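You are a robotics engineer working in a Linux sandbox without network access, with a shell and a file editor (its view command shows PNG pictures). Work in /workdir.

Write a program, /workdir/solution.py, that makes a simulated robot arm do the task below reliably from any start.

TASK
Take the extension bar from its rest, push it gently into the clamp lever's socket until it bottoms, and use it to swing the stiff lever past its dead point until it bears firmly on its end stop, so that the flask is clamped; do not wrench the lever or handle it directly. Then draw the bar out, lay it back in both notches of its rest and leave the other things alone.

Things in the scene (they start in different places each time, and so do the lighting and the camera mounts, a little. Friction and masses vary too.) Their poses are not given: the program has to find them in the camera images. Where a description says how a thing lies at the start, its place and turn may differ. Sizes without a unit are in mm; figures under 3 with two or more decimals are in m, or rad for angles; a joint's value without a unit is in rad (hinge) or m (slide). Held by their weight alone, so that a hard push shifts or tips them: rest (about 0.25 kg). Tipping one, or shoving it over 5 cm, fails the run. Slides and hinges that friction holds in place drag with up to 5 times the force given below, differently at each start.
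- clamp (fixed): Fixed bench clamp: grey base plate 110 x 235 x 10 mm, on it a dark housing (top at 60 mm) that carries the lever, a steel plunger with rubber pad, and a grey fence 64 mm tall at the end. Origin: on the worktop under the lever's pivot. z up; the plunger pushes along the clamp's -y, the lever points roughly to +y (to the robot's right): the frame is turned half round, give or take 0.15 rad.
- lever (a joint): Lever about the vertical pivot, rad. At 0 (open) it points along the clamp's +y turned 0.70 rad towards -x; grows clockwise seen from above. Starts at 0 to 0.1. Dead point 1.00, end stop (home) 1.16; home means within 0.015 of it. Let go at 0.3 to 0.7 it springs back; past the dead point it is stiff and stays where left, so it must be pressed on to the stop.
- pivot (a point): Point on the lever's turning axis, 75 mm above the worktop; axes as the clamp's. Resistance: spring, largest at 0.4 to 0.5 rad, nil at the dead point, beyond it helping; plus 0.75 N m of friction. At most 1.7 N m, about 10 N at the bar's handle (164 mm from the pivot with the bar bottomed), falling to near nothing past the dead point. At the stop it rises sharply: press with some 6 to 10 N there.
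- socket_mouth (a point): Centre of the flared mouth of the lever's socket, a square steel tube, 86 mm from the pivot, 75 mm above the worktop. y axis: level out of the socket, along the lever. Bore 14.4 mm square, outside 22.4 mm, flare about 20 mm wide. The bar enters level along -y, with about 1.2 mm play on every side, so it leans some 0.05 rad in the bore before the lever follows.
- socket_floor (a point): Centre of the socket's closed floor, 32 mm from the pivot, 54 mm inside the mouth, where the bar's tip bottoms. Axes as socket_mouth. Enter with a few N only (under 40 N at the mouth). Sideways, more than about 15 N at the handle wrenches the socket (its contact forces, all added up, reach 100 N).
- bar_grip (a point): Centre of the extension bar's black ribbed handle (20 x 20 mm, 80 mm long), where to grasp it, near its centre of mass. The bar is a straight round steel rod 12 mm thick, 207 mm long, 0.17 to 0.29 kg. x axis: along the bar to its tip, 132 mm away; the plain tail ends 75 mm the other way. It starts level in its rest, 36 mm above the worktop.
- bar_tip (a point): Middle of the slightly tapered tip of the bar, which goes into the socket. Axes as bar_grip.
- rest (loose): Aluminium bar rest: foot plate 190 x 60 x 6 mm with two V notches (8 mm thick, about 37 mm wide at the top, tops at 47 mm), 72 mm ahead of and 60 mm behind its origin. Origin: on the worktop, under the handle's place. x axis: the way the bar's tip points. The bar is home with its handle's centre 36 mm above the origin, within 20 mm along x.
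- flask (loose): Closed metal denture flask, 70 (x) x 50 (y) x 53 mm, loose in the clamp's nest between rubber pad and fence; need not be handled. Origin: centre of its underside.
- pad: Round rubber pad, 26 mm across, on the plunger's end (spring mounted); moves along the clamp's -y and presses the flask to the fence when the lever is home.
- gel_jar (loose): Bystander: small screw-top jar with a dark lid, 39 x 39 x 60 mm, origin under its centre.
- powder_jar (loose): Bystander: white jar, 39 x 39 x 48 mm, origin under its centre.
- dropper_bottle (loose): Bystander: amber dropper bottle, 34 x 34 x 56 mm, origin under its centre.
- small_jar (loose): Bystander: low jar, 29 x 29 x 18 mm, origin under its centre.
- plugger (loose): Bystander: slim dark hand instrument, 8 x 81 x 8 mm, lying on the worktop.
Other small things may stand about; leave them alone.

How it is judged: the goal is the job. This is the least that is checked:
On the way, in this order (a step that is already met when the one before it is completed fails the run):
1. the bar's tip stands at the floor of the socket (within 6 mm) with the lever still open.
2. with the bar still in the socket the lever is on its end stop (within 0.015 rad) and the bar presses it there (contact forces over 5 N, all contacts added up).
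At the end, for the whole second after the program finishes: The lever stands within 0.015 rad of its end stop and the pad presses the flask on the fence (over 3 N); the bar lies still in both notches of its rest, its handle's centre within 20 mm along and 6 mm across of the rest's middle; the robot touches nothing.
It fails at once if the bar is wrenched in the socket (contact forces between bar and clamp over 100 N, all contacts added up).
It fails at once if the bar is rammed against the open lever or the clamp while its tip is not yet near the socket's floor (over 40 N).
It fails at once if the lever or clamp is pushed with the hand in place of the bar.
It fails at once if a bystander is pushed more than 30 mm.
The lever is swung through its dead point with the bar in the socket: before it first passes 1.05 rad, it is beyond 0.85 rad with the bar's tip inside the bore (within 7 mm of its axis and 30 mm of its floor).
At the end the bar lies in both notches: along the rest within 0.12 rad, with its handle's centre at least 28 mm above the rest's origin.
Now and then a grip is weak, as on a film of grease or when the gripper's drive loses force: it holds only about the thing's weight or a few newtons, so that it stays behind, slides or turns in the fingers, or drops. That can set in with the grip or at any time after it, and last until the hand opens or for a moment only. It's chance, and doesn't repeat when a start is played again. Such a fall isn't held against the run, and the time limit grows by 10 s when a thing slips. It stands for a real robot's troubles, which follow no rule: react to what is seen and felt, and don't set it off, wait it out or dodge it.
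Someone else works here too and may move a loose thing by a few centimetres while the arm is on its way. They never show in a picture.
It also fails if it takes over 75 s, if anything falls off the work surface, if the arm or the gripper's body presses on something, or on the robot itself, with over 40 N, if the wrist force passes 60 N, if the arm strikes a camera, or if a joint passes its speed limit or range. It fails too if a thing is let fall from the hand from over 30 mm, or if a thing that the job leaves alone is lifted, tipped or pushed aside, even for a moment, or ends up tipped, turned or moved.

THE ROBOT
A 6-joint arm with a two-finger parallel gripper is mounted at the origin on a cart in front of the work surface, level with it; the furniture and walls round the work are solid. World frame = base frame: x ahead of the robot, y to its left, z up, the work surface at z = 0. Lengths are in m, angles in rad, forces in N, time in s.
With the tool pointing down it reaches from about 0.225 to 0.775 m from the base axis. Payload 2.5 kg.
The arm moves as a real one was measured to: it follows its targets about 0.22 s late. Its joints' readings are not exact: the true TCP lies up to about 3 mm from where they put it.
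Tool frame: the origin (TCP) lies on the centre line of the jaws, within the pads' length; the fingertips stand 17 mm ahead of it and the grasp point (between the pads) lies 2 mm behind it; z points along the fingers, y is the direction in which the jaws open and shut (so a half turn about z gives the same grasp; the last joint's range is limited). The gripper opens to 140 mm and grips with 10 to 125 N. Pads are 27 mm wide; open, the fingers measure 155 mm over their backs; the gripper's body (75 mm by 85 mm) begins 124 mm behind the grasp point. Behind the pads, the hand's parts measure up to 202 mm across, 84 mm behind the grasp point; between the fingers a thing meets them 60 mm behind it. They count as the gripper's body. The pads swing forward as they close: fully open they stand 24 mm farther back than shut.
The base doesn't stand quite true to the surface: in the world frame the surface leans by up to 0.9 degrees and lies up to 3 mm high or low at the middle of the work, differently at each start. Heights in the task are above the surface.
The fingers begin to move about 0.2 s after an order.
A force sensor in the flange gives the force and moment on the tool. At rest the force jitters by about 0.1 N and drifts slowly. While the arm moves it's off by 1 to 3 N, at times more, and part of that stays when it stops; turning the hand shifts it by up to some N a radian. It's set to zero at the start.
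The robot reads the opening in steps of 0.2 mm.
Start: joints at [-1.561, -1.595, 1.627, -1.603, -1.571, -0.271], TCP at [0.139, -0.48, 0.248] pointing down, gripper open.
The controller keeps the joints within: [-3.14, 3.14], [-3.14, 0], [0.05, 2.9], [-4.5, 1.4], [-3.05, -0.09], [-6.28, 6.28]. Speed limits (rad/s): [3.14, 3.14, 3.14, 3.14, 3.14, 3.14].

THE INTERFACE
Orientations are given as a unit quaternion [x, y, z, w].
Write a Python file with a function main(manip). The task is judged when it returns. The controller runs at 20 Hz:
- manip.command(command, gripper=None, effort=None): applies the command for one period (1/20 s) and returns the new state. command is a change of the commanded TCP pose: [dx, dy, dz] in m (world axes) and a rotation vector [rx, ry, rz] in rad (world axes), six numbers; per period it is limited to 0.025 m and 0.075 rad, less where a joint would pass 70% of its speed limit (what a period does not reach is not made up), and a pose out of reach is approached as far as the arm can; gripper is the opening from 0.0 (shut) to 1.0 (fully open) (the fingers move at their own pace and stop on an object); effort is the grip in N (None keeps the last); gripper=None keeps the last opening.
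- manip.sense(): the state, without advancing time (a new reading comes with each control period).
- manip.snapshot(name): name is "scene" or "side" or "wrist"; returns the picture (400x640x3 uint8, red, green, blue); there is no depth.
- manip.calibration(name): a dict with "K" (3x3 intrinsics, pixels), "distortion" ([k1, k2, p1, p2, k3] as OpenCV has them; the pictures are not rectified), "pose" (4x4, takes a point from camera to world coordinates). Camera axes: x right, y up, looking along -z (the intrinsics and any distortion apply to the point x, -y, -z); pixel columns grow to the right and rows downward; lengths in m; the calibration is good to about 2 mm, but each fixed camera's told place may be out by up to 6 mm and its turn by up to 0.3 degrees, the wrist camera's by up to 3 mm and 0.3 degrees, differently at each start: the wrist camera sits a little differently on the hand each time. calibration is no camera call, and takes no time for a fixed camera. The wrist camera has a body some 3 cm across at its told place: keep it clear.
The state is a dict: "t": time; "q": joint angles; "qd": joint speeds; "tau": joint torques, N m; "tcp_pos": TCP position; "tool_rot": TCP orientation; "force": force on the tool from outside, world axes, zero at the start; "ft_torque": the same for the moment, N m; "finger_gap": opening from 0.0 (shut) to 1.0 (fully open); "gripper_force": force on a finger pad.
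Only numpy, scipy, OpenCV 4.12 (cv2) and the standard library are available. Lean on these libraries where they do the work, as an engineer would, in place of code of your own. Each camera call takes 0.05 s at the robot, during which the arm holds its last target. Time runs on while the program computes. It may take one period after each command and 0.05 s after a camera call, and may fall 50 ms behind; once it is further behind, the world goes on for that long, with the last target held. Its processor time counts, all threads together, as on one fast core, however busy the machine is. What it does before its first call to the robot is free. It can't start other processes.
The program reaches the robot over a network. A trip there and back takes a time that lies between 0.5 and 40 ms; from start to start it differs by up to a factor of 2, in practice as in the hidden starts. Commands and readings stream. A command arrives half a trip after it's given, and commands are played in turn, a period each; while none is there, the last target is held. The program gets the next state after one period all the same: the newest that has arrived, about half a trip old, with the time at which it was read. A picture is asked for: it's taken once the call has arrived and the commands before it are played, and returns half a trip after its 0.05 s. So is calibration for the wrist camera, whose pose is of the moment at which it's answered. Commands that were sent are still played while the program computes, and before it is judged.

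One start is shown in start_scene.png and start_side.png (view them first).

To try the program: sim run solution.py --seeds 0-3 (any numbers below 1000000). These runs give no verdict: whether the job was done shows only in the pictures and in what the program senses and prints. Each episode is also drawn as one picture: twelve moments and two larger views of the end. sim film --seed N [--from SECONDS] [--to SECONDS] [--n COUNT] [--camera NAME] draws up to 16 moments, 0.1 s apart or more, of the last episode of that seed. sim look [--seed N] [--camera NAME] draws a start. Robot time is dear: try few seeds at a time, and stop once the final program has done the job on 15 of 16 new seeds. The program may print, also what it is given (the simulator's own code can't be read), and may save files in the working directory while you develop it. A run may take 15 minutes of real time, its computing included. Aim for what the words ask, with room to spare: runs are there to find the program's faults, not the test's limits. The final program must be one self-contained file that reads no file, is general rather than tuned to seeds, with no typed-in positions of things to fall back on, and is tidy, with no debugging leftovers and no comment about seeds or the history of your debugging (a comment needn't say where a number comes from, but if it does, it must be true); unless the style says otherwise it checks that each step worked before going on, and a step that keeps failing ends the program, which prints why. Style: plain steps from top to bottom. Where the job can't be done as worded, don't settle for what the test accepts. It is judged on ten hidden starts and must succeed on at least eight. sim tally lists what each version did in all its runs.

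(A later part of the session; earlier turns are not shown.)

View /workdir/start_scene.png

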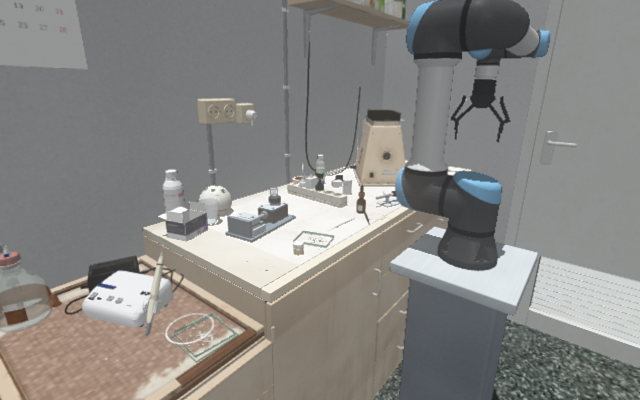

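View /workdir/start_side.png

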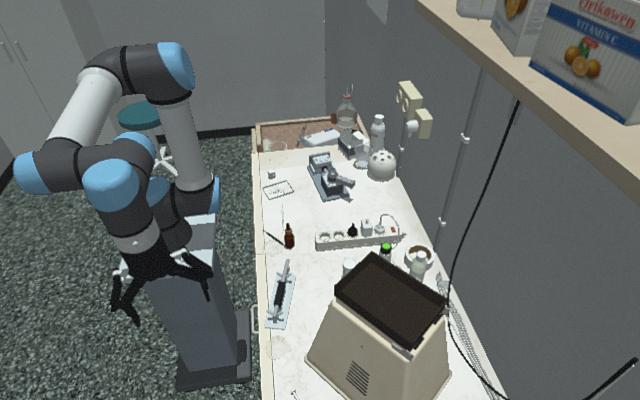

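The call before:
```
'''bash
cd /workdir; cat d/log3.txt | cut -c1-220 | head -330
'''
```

```text
seed 31: stopped at 60.85 s: the force at the wrist passed 60 N (60.85 s, 1.55 s of it while the program computed)
  peaks (forces smoothed over 0.04 s; joint_speed as a share of its limit): {'wrist_N': 60.16, 'joint_speed': 0.31}
  printed:
    TAG 62218
    [2.20] search bar_edges [ 0.3804 -0.3714  0.0347  1.7049  0.      0.    ] 0.8492
    [4.61] search strip_edges [ 0.667  -0.1312  0.0036 -0.0337  0.      0.    ] 0.9231
    [6.45] search housing_edges [0.5935 0.077  0.0057 2.8785 0.     0.    ] 1.0
    [9.33] lever [ 0.5923  0.0766  0.0047 -1.2013  0.      0.    ] 0.9224 0.0776
    [13.34] bar [ 0.3832 -0.3677  0.0358  1.6979  0.      0.    ] 1.0189 0.8689
    [14.34] bar near [-0.0001  0.0002  0.     -0.0011  0.      0.    ] 0.8077
    [15.99] grip [-0.0111 -0.0026 -0.0064 -0.0026 -0.0008  0.0004] 0.7183 0.016 80.3525
    [16.05] leans 0.0 -0.01
     16.1 s  slip: the grip fell to 30 N
    [20.26] bar [ 0.3859 -0.3672  0.0355  1.6946  0.      0.    ] 0.9973 0.8473
    [21.26] bar near [-0.0002  0.0003  0.     -0.0011  0.      0.    ] 0.875
    [22.91] grip [-0.0115 -0.002  -0.0064  0.004  -0.0008  0.0004] 0.5493 0.0161 79.9357
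    [22.91] leans 0.0 -0.01
    [29.04] tip off [-0.0123 -0.0024 -0.009  -0.0043  0.0158 -0.0003] 0.8732 0.3803
    [30.00] tip off [-0.0133 -0.0023 -0.0086 -0.0083 -0.0537 -0.0011] 0.8551 0.3099
     29.9 s  slip: the bar turned in the fingers
    [30.68] in hand [-0.0122 -0.003  -0.0014  0.0024  0.0686  0.0015] 0.9014
    [33.59] rest [ 0.0037 -0.0034  0.0253 -0.0094  0.      0.    ] 0.6528
    [33.92] in hand [-0.0121 -0.0029 -0.0027 -0.0014  0.0404  0.0013] 0.8472
    [35.27] rest near [ 0.0013 -0.      0.      0.0039  0.      0.    ] 0.7273
    [37.32] laid 0.0025 [-5.9948 -0.4654 16.9067  1.2472  0.5902 -0.0493]
    [41.02] bar [ 0.3877 -0.3626  0.0354  1.6866  0.      0.    ] 0.9841 0.8341
    [42.02] bar near [-0.0002  0.0003  0.     -0.0015  0.      0.    ] 0.8462
    [43.67] grip [-0.0124 -0.002  -0.0064  0.0036 -0.0008  0.0004] 0.6056 0.0161 79.9107
    [43.67] leans 0.0 -0.01
    [50.29] slide -0.0018 0.208 [ 0.3077 -0.2587 -1.4666] 0.0047
    [50.84] slide 0.0062 0.208 [ 0.2535 -0.2836 -1.3352] 0.0047
    [51.40] slide 0.0142 0.208 [-0.2209  0.5398 -1.1496] 0.0046
    [51.95] slide 0.0222 0.2023 [-0.3146  0.4408 -1.4823] 0.0046
    [52.50] slide 0.0277 0.1258 [-16.1524   9.3942  25.7096] 0.0055
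    [53.00] slide 0.0257 0.1465 [-11.6633  -4.1991  -4.5446] 0.0075
    [53.56] slide 0.0259 0.1451 [-4.2039 -1.2782 -6.0028] 0.0064
    [54.11] slide 0.025 0.1557 [-5.7244  0.3921 -0.9127] 0.0064
    [54.57] bottom 0.026
    [55.07] slide 0.0215 0.208 [ 8.5175 -1.4731 -5.6042] 0.0058
    [55.62] slide 0.0212 0.208 [ 7.4295 -0.7503 -3.5469] 0.0051
    [56.23] slide 0.0215 0.208 [ 7.4867 -0.8775 -2.4346] 0.0048
    [56.77] slide 0.0211 0.208 [ 7.6105 -0.7664 -1.6838] 0.0046
     57.1 s  slip: the bar sticks in the socket
    [57.53] slid 0.0 0.0211
    [57.58] sight lever [ 0.0002 -0.0007  0.      0.0065  0.      0.    ] 0.68 0.0711
    [58.49] sight lever [ 0.0001  0.0001  0.     -0.0027  0.      0.    ] 0.7 0.0738
    [60.74] regrip 0.0121 [ 0.0005 -0.002  -0.006   0.0036  0.      0.    ] 0.0338
    [60.74] leans 0.0 -0.0101
seed 32: ran (47.59 s, 0.87 s of it while the program computed)
  peaks (forces smoothed over 0.04 s; joint_speed as a share of its limit): {'wrist_N': 19.15, 'joint_speed': 0.35}
  printed:
    TAG 12911
    [2.17] search bar_edges [ 0.3986 -0.307   0.0379  1.634   0.      0.    ] 0.9683
    [4.57] search strip_edges [ 0.6629 -0.132   0.0029 -0.034   0.      0.    ] 0.8462
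    [6.41] search housing_edges [ 0.5387  0.1939  0.0065 -2.984   0.      0.    ] 1.0
    [9.41] lever [ 0.5397  0.1929  0.0046 -0.778   0.      0.    ] 0.9429 0.0633
    [13.52] bar [ 0.399  -0.3093  0.0387  1.6328  0.      0.    ] 1.1005 0.9505
    [14.52] bar near [-0.0001  0.0001  0.     -0.0008  0.      0.    ] 0.9808
    [16.17] grip [-0.012   0.0006 -0.0063 -0.0051 -0.0006  0.0004] 0.9861 0.0161 79.9076
    [16.17] leans 0.0 0.05
    [22.98] slide -0.0018 0.208 [-0.0446 -0.0049  0.0127] 0.0046
    [23.54] slide 0.0062 0.208 [-0.0229  0.0096 -0.2222] 0.0046
    [24.09] slide 0.0142 0.208 [-0.0109  0.0059 -0.4367] 0.0046
    [24.64] slide 0.0222 0.2023 [-0.4069  0.0229 -0.233 ] 0.0046
    [25.20] slide 0.0317 0.0966 [-0.378  0.038  0.031] 0.0046
    [25.70] slide 0.0417 0.0574 [-0.2444  0.0427 -0.111 ] 0.0046
    [26.25] slide 0.0517 0.0376 [-0.1629  0.017   0.2457] 0.0046
    [26.80] slide 0.0542 0.0342 [-0.1434  0.0452  0.717 ] 0.0046
    [27.26] bottom 0.0555
     27.3 s  the tip bottomed 55.5 mm in, with the lever at 0.06 rad
    [28.11] swing 0.0633 -0.0001 [-1.1278 -2.6837  0.0819  0.2236 -0.0574] 0.054 0.0161
    [28.61] swing 0.158 -0.0091 [ -1.8754 -15.339   -3.427    1.5481  -0.0588] 0.054 0.0161
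    [29.16] swing 0.283 -0.0062 [ -1.768  -16.5527  -1.8475   1.8554   0.1196] 0.054 0.0161
    [29.66] swing 0.408 -0.0022 [ -1.1106 -19.0484  -2.5146   2.0706   0.0692] 0.054 0.0161
    [30.22] swing 0.533 0.0002 [ -0.7274 -19.9591  -2.061    2.1567   0.0575] 0.054 0.0161
    [30.72] swing 0.658 0.0011 [ -0.2364 -19.7986  -2.0646   2.1205   0.0366] 0.054 0.0161
    [31.27] swing 0.783 0.0013 [ -0.1781 -18.1012  -1.4927   1.91     0.0044] 0.054 0.0161
    [31.77] swing 0.908 0.0009 [ -0.5378 -15.6713  -0.724    1.586   -0.0634] 0.054 0.0161
    [32.32] swing 1.033 -0.0027 [ -0.6855 -12.0331   0.2031   1.1872  -0.0789] 0.054 0.0161
    [32.82] swing 1.1071 -0.0066 [-0.823  -8.1836  1.0864  0.7766 -0.0806] 0.054 0.0161
    [33.38] swing 1.1236 -0.0083 [-0.832  -6.8536  1.4645  0.6818 -0.0348] 0.054 0.0161
    [33.88] swing 1.1402 -0.0086 [-0.2151 -9.1348  0.4819  1.0038  0.0448] 0.054 0.0161
    [34.42] turned 1.1426 1.4755
    [34.48] sight lever [ 0.0001 -0.0021  0.      0.0104  0.      0.    ] 0.9545 1.1322
    [35.48] sight lever [0.0002 0.0004 0.     0.0011 0.     0.    ] 0.9538 1.1311
    [35.83] unloaded 0.054 [-0.2361  0.1224  0.4339  0.0361] 79.6017
     35.8 s  the lever was pressed with 1.48 N m and is seen at 1.13 rad
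    [36.33] slide 0.0414 0.0582 [ 0.0404 -0.0351  0.5811] 0.0036
    [36.88] slide 0.0274 0.1287 [ 0.316  -0.0422  0.5622] 0.0036
    [37.49] slide 0.0139 0.208 [ 0.2788 -0.0401  0.0732] 0.0036
    [38.04] slide -0.0001 0.208 [ 0.0659 -0.044  -0.0351] 0.0036
    [41.77] rest [-0.0071  0.0019 -0.0035 -0.0024  0.      0.    ] 0.8986
    [43.12] rest near [-0.0003 -0.0004  0.      0.      0.      0.    ] 0.7838
    [44.58] laid 0.0 [ 2.9899  5.0899  0.7134  0.0895 -0.291  -0.0139]
    [46.23] home [ 0.0001 -0.0008 -0.0006 -0.0027  0.      0.    ] 0.9908
     46.1 s  the bar is seen 0 mm along and -1 mm across from its place
    Done: the lever is on its end stop and the bar is back in its rest.
seed 33: ran (47.75 s, 0.88 s of it while the program computed)
  peaks (forces smoothed over 0.04 s; joint_speed as a share of its limit): {'wrist_N': 19.6, 'joint_speed': 0.34}
  printed:
    TAG 22786
    [2.17] search bar_edges [ 0.3849 -0.2336  0.0324  1.3538  0.      0.    ] 0.9206
    [4.58] search strip_edges [ 0.6643 -0.129  -0.0044 -0.034   0.      0.    ] 0.9038
    [6.41] search housing_edges [ 0.5904  0.2653  0.0002 -3.0132  0.      0.    ] 1.0
    [9.36] lever [ 0.59    0.2642 -0.0016 -0.7619  0.      0.    ] 0.9878 0.0194
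    [13.51] bar [ 0.384  -0.2336  0.0378  1.3406  0.      0.    ] 1.0969 0.9469
    [14.52] bar near [-0.0001 -0.      0.     -0.0009  0.      0.    ] 0.9615
    [16.17] grip [-0.0124  0.0001 -0.0063 -0.0037 -0.0004  0.0007] 0.9577 0.0163 79.9192
    [16.22] leans 0.0 0.05
    [23.18] slide -0.0018 0.208 [ 0.1249  0.0168 -0.3304] -0.0016
    [23.73] slide 0.0062 0.208 [ 0.0943  0.0181 -0.3731] -0.0016
    [24.28] slide 0.0142 0.208 [ 0.1026  0.022  -0.3224] -0.0016
    [24.84] slide 0.022 0.2065 [-1.2907  0.0216 -1.4504] -0.0016
    [25.39] slide 0.0285 0.1188 [-1.6527  0.0737 -0.9909] -0.0017
    [25.89] slide 0.0374 0.0706 [-0.5722  0.0408 -0.201 ] -0.0017
    [26.44] slide 0.0474 0.0448 [ 0.0578  0.033  -0.5924] -0.0017
    [26.99] slide 0.0529 0.036 [ 0.1235  0.0146 -0.1262] -0.0017
    [27.55] slide 0.0552 0.0329 [-3.9962 -0.1482 -0.6189] -0.0017
    [27.70] bottom 0.0553
     27.7 s  the tip bottomed 55.3 mm in, with the lever at 0.02 rad
    [28.55] swing 0.0194 0.0 [-1.1901 -2.0704 -1.1861  0.2064 -0.0084] 0.0538 0.0163
    [29.05] swing 0.1156 -0.0066 [ -2.4259 -14.807   -3.3282   1.4722  -0.0741] 0.0538 0.0163
    [29.60] swing 0.2406 -0.0067 [ -2.1369 -16.7071  -1.9131   1.8      0.0523] 0.0538 0.0163
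    [30.10] swing 0.3656 -0.0049 [ -1.1556 -19.0393  -2.6192   2.0512   0.0549] 0.0538 0.0163
    [30.66] swing 0.4906 -0.0037 [ -0.4815 -20.425   -1.8338   2.1802   0.0349] 0.0538 0.0163
    [31.16] swing 0.6156 -0.0037 [ -0.0454 -20.7517  -0.463    2.1628  -0.0199] 0.0538 0.0163
    [31.71] swing 0.7406 -0.0051 [  0.7119 -19.6134   0.2037   1.9959  -0.0703] 0.0538 0.0163
    [32.21] swing 0.8656 -0.009 [  2.0168 -17.0846   0.234    1.6954  -0.1096] 0.0538 0.0163
    [32.76] swing 0.9906 -0.0155 [  2.3409 -13.1679   1.7275   1.2691  -0.1276] 0.0538 0.0163
    [33.26] swing 1.1003 -0.0218 [ 2.6136 -8.7982  2.3384  0.8118 -0.1322] 0.0538 0.0163
    [33.82] swing 1.1176 -0.0275 [ 2.5692 -6.2987  2.7795  0.6236 -0.0695] 0.0538 0.0163
    [34.32] swing 1.1303 -0.0256 [  3.8465 -10.8247   0.7338   1.3547   0.177 ] 0.0538 0.0163
    [34.62] turned 1.1303 1.5246
    [34.67] sight lever [-0.0011  0.0017  0.     -0.0241  0.      0.    ] 0.8154 1.1545
    [35.67] sight lever [-0.0001  0.0001  0.      0.0015  0.      0.    ] 0.7846 1.153
    [35.92] unloaded 0.0525 [-0.0018  0.3681  0.3516 -0.0206] 79.6711
     35.9 s  the lever was pressed with 1.52 N m and is seen at 1.15 rad
    [36.42] slide 0.0399 0.0624 [ 0.5229 -0.2646  0.7055] -0.0018
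    [36.98] slide 0.0264 0.1393 [ 0.824  -0.3017  1.4729] -0.0018
    [37.58] slide 0.0139 0.208 [ 0.4085 -0.2777  0.49  ] -0.0018
    [38.13] slide -0.0001 0.208 [-0.2904 -0.3     0.7707] -0.0018
    [41.89] rest [ 0.0023 -0.0003 -0.0034 -0.0009  0.      0.    ] 0.9167
    [43.25] rest near [-0.0001 -0.0001  0.      0.0049  0.      0.    ] 0.7917
    [44.70] laid 0.0 [ 0.9664 -2.2882  1.5153  0.1609  0.1514 -0.0929]
    [46.40] home [ 0.      0.0003 -0.0003  0.0074  0.      0.    ] 0.9636
     46.3 s  the bar is seen 0 mm along and 0 mm across from its place
    Done: the lever is on its end stop and the bar is back in its rest.
seed 34: ran (47.77 s, 0.83 s of it while the program computed)
  peaks (forces smoothed over 0.04 s; joint_speed as a share of its limit): {'wrist_N': 17.9, 'joint_speed': 0.48}
  printed:
    TAG 18884
    [2.17] search bar_edges [ 0.4392 -0.2829  0.0315  1.7546  0.      0.    ] 0.9048
    [4.58] search strip_edges [ 0.6639 -0.1341 -0.0043 -0.0314  0.      0.    ] 0.9327
    [6.42] search housing_edges [0.5438 0.1578 0.0022 2.9854 0.     0.    ] 1.0
    [9.22] lever [ 0.5446  0.1565 -0.0003 -1.0699  0.      0.    ] 0.9675 0.0399
    [13.18] bar [ 0.4424 -0.2868  0.0344  1.7349  0.      0.    ] 1.1198 0.9698
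    [14.18] bar near [-0.0003  0.0002  0.     -0.0007  0.      0.    ] 0.9327
    [15.83] grip [-0.0125  0.0008 -0.0064  0.0002 -0.0006  0.0005] 0.875 0.0161 79.8615
    [15.83] leans 0.0 0.0217
    [22.21] slide -0.0018 0.208 [ 0.0723 -0.0237 -0.528 ] -0.0003
    [22.76] slide 0.0062 0.208 [-0.1148 -0.0181  0.2768] -0.0003
    [23.32] slide 0.0142 0.208 [-0.0393 -0.022  -0.3013] -0.0003
    [23.87] slide 0.0222 0.2023 [-0.6296 -0.0387 -0.724 ] -0.0003
    [24.43] slide 0.0305 0.1044 [-0.9572  0.0288 -0.3789] -0.0003
    [24.93] slide 0.0399 0.0625 [-0.7142  0.0062 -0.926 ] -0.0003
    [25.48] slide 0.0497 0.0409 [-0.4226 -0.0285 -1.4829] -0.0003
    [26.03] slide 0.0536 0.0349 [-0.3746 -0.0123 -0.5815] -0.0003
    [26.49] bottom 0.055
     26.5 s  the tip bottomed 55.0 mm in, with the lever at 0.04 rad
    [27.34] swing 0.0399 -0.0 [-0.5739 -0.6442 -0.841   0.0434 -0.0226] 0.0535 0.0161
    [27.84] swing 0.1352 -0.0059 [ -0.0616 -13.6361  -3.7898   1.4134  -0.0149] 0.0535 0.0161
    [28.39] swing 0.2602 -0.0008 [  0.3948 -15.1448  -2.5915   1.7201   0.1308] 0.0535 0.0161
    [28.89] swing 0.3852 0.0054 [  0.8914 -17.6749  -2.5146   1.9645   0.1082] 0.0535 0.0161
    [29.45] swing 0.5102 0.0099 [  0.9177 -18.7086  -1.6945   2.0508   0.0855] 0.0535 0.0161
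    [29.95] swing 0.6352 0.0128 [  0.5475 -18.6613  -1.0641   2.0289   0.069 ] 0.0535 0.0161
    [30.50] swing 0.7602 0.015 [  0.0495 -17.5783  -1.0378   1.8852   0.0401] 0.0535 0.0161
    [31.00] swing 0.8852 0.0152 [ -1.1413 -15.0989   0.3465   1.5874   0.0035] 0.0535 0.0161
    [31.55] swing 1.0102 0.0151 [ -3.3932 -11.8294   2.0241   1.1903  -0.0476] 0.0535 0.0161
    [32.05] swing 1.1054 0.0124 [-3.6321 -8.4268  3.0613  0.782  -0.0917] 0.0535 0.0161
    [32.61] swing 1.1225 0.0093 [-1.868  -6.6273  2.1472  0.6428 -0.0439] 0.0535 0.0161
    [33.11] swing 1.1413 0.0088 [-1.6448 -6.0154  1.6476  0.5771 -0.0456] 0.0535 0.0161
    [33.66] swing 1.1601 0.0085 [-1.4987 -8.0664  1.163   0.9096  0.0725] 0.0535 0.0161
    [34.21] turned 1.164 1.5187
    [34.27] sight lever [0.0001 0.0001 0.     0.0056 0.     0.    ] 0.7692 1.1583
    [35.57] sight lever [-0.0009 -0.004   0.      0.0147  0.      0.    ] 1.0 1.1437
    [36.17] unloaded 0.0524 [ 0.0877  0.052  -0.2234 -0.0412] 79.6128
     36.2 s  the lever was pressed with 1.52 N m and is seen at 1.14 rad
    [36.67] slide 0.0398 0.0627 [ 0.0124  0.0239 -0.2844] -0.0006
    [37.23] slide 0.0258 0.1453 [ 0.3992  0.0034 -0.2298] -0.0006
    [37.83] slide 0.0131 0.208 [0.2632 0.0095 0.3092] -0.0006
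    [38.39] slide -0.0009 0.208 [-0.091  -0.0067  0.1115] -0.0006
    [41.95] rest [ 0.0045  0.0019 -0.0022 -0.0017  0.      0.    ] 0.9167
    [43.32] rest near [-0.     -0.0002  0.      0.0002  0.      0.    ] 0.7703
    [44.77] laid 0.0 [ 2.6971  1.934   3.6503  0.3447 -0.4714 -0.0034]
    [46.41] home [-0.0011  0.0001 -0.0005 -0.0163  0.      0.    ] 1.0
     46.3 s  the bar is seen -1 mm along and 0 mm across from its place
    Done: the lever is on its end stop and the bar is back in its rest.
seed 35: ran (55.9 s, 1.19 s of it while the program computed)
  peaks (forces smoothed over 0.04 s; joint_speed as a share of its limit): {'wrist_N': 27.94, 'joint_speed': 0.39}
  printed:
    TAG 4467
    [2.21] search bar_edges [ 0.4623 -0.3059  0.0341  1.8675  0.      0.    ] 0.9603
    [4.61] search strip_edges [ 0.6636 -0.1337 -0.004  -0.0206  0.      0.    ] 0.8846
    [6.43] search housing_edges [ 0.6293  0.1258  0.0018 -2.8777  0.      0.    ] 1.0
    [9.59] lever [ 0.6318  0.125   0.0006 -0.6712  0.      0.    ] 0.9469 0.067
    [13.69] bar [ 0.4664 -0.3099  0.0341  1.8679  0.      0.    ] 0.9926 0.8426
    [14.69] bar near [-0.0001 -0.0001  0.     -0.0007  0.      0.    ] 0.9038
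    [16.35] grip [-0.0124 -0.0005 -0.0063  0.001  -0.0006  0.0001] 0.9155 0.0164 79.8856
    [16.40] leans 0.0 0.05
    [23.21] slide -0.0018 0.208 [ 0.1127  0.0756 -0.6565] 0.0006
    [23.76] slide 0.0062 0.208 [ 0.0691 -0.048  -0.1438] 0.0006
    [24.32] slide 0.0142 0.208 [ 0.0379  0.0738 -0.1804] 0.0006
    [24.87] slide 0.0222 0.2024 [-0.8666 -0.0104 -0.22  ] 0.0006
    [25.42] slide 0.0299 0.1081 [-1.005   0.016  -0.1423] 0.0006
    [25.92] slide 0.0392 0.0647 [-0.6848  0.0428 -1.0445] 0.0006
    [26.47] slide 0.0486 0.0426 [-0.5323 -0.0005 -0.7561] 0.0006
    [27.02] slide 0.0533 0.0355 [-0.449   0.0723 -0.1505] 0.0006
    [27.57] bottom 0.0549
     27.6 s  the tip bottomed 54.9 mm in, with the lever at 0.07 rad
    [28.18] detour 0.067 0.687 0.887 0.067 0 0.027 0.967 0.0033
     27.9 s  drawing back to 27 mm from 0.07 to 1.01 rad, to pass the power strip
    [28.93] slide 0.0408 0.0599 [ 0.4616 -0.1736 -0.3775] 0.0006
    [29.49] slide 0.027 0.1328 [ 0.688  -0.1853 -1.2791] 0.0006
    [29.99] swing 0.067 0.0011 [ 0.0656 -0.6886 -0.5695  0.0499 -0.0057] 0.027 0.0141
    [30.49] swing 0.1682 0.0419 [ -2.3831 -18.8901  -2.6475   1.5882   0.0593] 0.027 0.0141
    [30.99] swing 0.3261 0.0693 [ -2.9302 -24.7733  -2.2051   1.9747  -0.0441] 0.027 0.0141
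    [31.49] swing 0.4618 0.0837 [ -3.2808 -28.3454  -1.3      2.1893  -0.1239] 0.027 0.0141
    [31.99] swing 0.5596 0.0904 [ -2.4866 -29.6796  -2.0494   2.2693  -0.1438] 0.027 0.0141
    [32.49] swing 0.6347 0.0916 [ -2.9074 -29.6344  -0.5731   2.2589  -0.1564] 0.027 0.0141
    [32.99] swing 0.7085 0.0901 [ -2.1232 -28.7758  -1.754    2.1872  -0.1502] 0.027 0.0141
    [33.49] swing 0.7823 0.0864 [ -1.7162 -27.1189  -1.7718   2.05    -0.1507] 0.027 0.0141
    [33.99] swing 0.8582 0.08 [ -1.2818 -24.3983  -1.979    1.8582  -0.1198] 0.027 0.0141
    [34.49] swing 0.9407 0.0735 [ -1.5395 -20.7674  -1.0755   1.5739  -0.1139] 0.027 0.0141
    [34.99] swing 0.9781 0.0677 [ -1.4728 -17.3319  -1.0009   1.2992  -0.108 ] 0.027 0.0141
    [35.49] swing 0.9944 0.0642 [ -1.8687 -15.6718  -0.2829   1.2086  -0.065 ] 0.027 0.0141
    [36.19] turned 1.0084 1.1297
    [36.24] sight lever [ 0.0005 -0.0021  0.     -0.0465  0.      0.    ] 0.7 1.0549
    [37.04] sight lever [0.0013 0.0002 0.     0.0005 0.     0.    ] 0.72 1.0545
    [37.29] unloaded 0.0282 [-0.6753  1.0391  2.3011 -0.0278] 128.9601
    [37.74] slide 0.0369 0.0725 [-0.624  -1.4218  1.1426] -0.0001
    [38.29] slide 0.0469 0.0458 [-0.3615 -1.4409  1.2002] -0.0001
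    [38.85] slide 0.0531 0.0356 [-0.0868 -1.492   0.3492] -0.0001
    [39.40] slide 0.0556 0.0324 [-2.0804 -1.0577 -0.2224] -0.0001
    [39.70] bottom 0.0562
     39.7 s  the tip bottomed 56.2 mm in, with the lever at 1.05 rad
    [40.55] swing 1.0545 0.0009 [-1.6961 -3.4057 -0.3963  0.3405 -0.0164] 0.0547 0.0141
    [41.05] swing 1.1073 -0.0049 [-1.1589 -8.5633 -2.2296  0.8267 -0.0661] 0.0547 0.0141
    [41.60] swing 1.1228 -0.0053 [-1.7299 -7.115  -0.6796  0.7324 -0.0019] 0.0547 0.0141
    [42.10] swing 1.1395 -0.0053 [-1.7362 -6.6473 -0.6834  0.6919  0.007 ] 0.0547 0.0141
    [42.91] turned 1.1489 1.4506
    [42.96] sight lever [-0.0012 -0.0021  0.     -0.0124  0.      0.    ] 0.8923 1.1614
    [43.91] sight lever [-0.      0.0005  0.     -0.0009  0.      0.    ] 0.9077 1.1623
    [44.16] unloaded 0.0531 [-0.1875 -0.3639  0.8224  0.0844] 128.7552
     44.2 s  the lever was pressed with 1.45 N m and is seen at 1.16 rad
    [44.66] slide 0.0405 0.0608 [ 0.4283 -0.0851  1.1131] -0.0003
    [45.22] slide 0.027 0.1325 [ 1.1507 -0.0721  1.1397] -0.0003
    [45.82] slide 0.0162 0.208 [ 1.3552 -0.071   1.4425] -0.0002
    [46.37] slide 0.0031 0.208 [ 0.3975 -0.0865  0.5298] -0.0002
    [50.08] rest [ 0.0015 -0.0011 -0.0046  0.0053  0.      0.    ] 0.9444
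    [51.43] rest near [ 0.0002 -0.      0.     -0.0027  0.      0.    ] 0.8082
    [52.88] laid 0.0 [-1.1638  5.425   3.3612  0.5383  0.2714  0.1145]
    [54.54] home [ 0.0001  0.0004 -0.0011  0.0094  0.      0.    ] 0.8056
     54.4 s  the bar is seen 0 mm along and 0 mm across from its place
    Done: the lever is on its end stop and the bar is back in its rest.
seed 36: ran (47.18 s, 0.86 s of it while the program computed)
  peaks (forces smoothed over 0.04 s; joint_speed as a share of its limit): {'wrist_N': 19.22, 'joint_speed': 0.46}
  printed:
    TAG 17844
    [2.18] search bar_edges [ 0.4382 -0.3247  0.0366  1.666   0.      0.    ] 0.8571
    [4.58] search strip_edges [ 0.665  -0.1304 -0.0023 -0.0296  0.      0.    ] 0.9038
    [6.41] search housing_edges [0.5287 0.1357 0.0028 2.9335 0.     0.    ] 1.0
    [9.21] lever [ 0.5289  0.1344  0.0016 -1.1025  0.      0.    ] 0.9675 0.0222
    [13.11] bar [ 0.4386 -0.325   0.0385  1.6717  0.      0.    ] 1.1155 0.9655
    [14.07] bar near [ 0.      0.0001  0.     -0.0015  0.      0.    ] 0.9519
    [15.72] grip [-0.0123 -0.0009 -0.0063 -0.0017 -0.0005  0.0003] 0.831 0.0163 80.0771
    [15.77] leans 0.0 0.0049
    [22.13] slide -0.0018 0.208 [ 0.0695 -0.0196 -0.2376] 0.0016
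    [22.68] slide 0.0062 0.208 [ 0.157  -0.0114 -0.7167] 0.0016
    [23.23] slide 0.0142 0.208 [ 0.0685 -0.0118 -0.7456] 0.0016
    [23.79] slide 0.0219 0.208 [-1.4237 -0.0021 -2.3772] 0.0015
    [24.34] slide 0.0285 0.1188 [-1.4219  0.043  -1.6833] 0.0013
    [24.84] slide 0.0376 0.0699 [-0.551   0.0063 -1.564 ] 0.0012
    [25.39] slide 0.0476 0.0445 [-0.2289  0.0168 -1.3262] 0.0012
    [25.95] slide 0.0531 0.0357 [-0.1553  0.0181 -0.4374] 0.0012
    [26.50] slide 0.055 0.0331 [-5.5065  0.1982 -0.0032] 0.0012
    [26.55] bottom 0.055
     26.6 s  the tip bottomed 55.0 mm in, with the lever at 0.02 rad
    [27.40] swing 0.0222 0.0 [-0.932  -1.495  -0.4572  0.147  -0.0076] 0.0535 0.0163
    [27.90] swing 0.1184 -0.0065 [ -1.1127 -14.2721  -4.0748   1.4315  -0.0573] 0.0535 0.0163
    [28.45] swing 0.2434 -0.0043 [ -1.8788 -15.8085  -2.087    1.7477   0.0983] 0.0535 0.0164
    [28.95] swing 0.3684 0.0002 [ -2.6105 -18.3846  -0.8004   2.0194   0.0992] 0.0535 0.0164
    [29.51] swing 0.4934 0.0031 [ -2.1797 -19.9351  -1.794    2.14     0.0562] 0.0535 0.0164
    [30.01] swing 0.6184 0.0041 [ -2.7983 -20.1273  -0.4132   2.1337   0.0289] 0.0535 0.0164
    [30.56] swing 0.7434 0.0041 [ -2.9702 -19.0057   0.1219   1.9945   0.0074] 0.0535 0.0164
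    [31.06] swing 0.8684 0.0035 [ -2.9011 -16.8044   1.6913   1.6844  -0.0741] 0.0535 0.0164
    [31.61] swing 0.9934 -0.0015 [ -3.4423 -13.3465   2.9344   1.2834  -0.1107] 0.0535 0.0163
    [32.11] swing 1.1018 -0.0069 [-2.7074 -9.251   3.2211  0.8405 -0.1219] 0.0535 0.0163
    [32.67] swing 1.1182 -0.0114 [-1.2303 -6.9688  2.5659  0.6607 -0.0648] 0.0535 0.0163
    [33.17] swing 1.1366 -0.0126 [-0.8235 -6.7433  1.8321  0.6679 -0.0352] 0.0535 0.0163
    [33.92] turned 1.1441 1.4774
    [33.97] sight lever [-0.0006  0.0006  0.     -0.04    0.      0.    ] 0.8462 1.1841
    [34.92] sight lever [-0.0001 -0.0004  0.      0.0172  0.      0.    ] 0.9385 1.1669
    [35.58] unloaded 0.0526 [-0.0003 -0.0554 -0.0307  0.0107] 79.7497
     35.6 s  the lever was pressed with 1.48 N m and is seen at 1.17 rad
    [36.08] slide 0.04 0.0622 [ 0.1635  0.0039 -0.5178] 0.0013
    [36.62] slide 0.026 0.1436 [ 0.4695 -0.0115  0.4767] 0.0013
    [37.23] slide 0.0133 0.208 [ 0.4265 -0.0396 -0.2482] 0.0013
    [37.78] slide -0.0007 0.208 [ 0.1558  0.0002 -0.4771] 0.0013
    [41.39] rest [-0.0059 -0.0008  0.0068 -0.0018  0.      0.    ] 0.9851
    [42.75] rest near [-0.0015 -0.0003  0.      0.0131  0.      0.    ] 0.92
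    [44.20] laid 0.0 [-1.0757  5.7999  0.9884  0.0374  0.044  -0.1041]
    [45.82] home [ 0.0013 -0.0002 -0.0007  0.0037  0.      0.    ] 0.8981
     45.8 s  the bar is seen 1 mm along and -0 mm across from its place
    Done: the lever is on its end stop and the bar is back in its rest.
seed 31 drawn, picture: /workdir/pics/film_67_31.png
seed 32 drawn, picture: /workdir/pics/film_67_32.png
seed 33 drawn, picture: /workdir/pics/film_67_33.png
seed 34 drawn, picture: /workdir/pics/film_67_34.png
seed 35 drawn, picture: /workdir/pics/film_67_35.png
seed 36 drawn, picture: /workdir/pics/film_67_36.png
6 run
```

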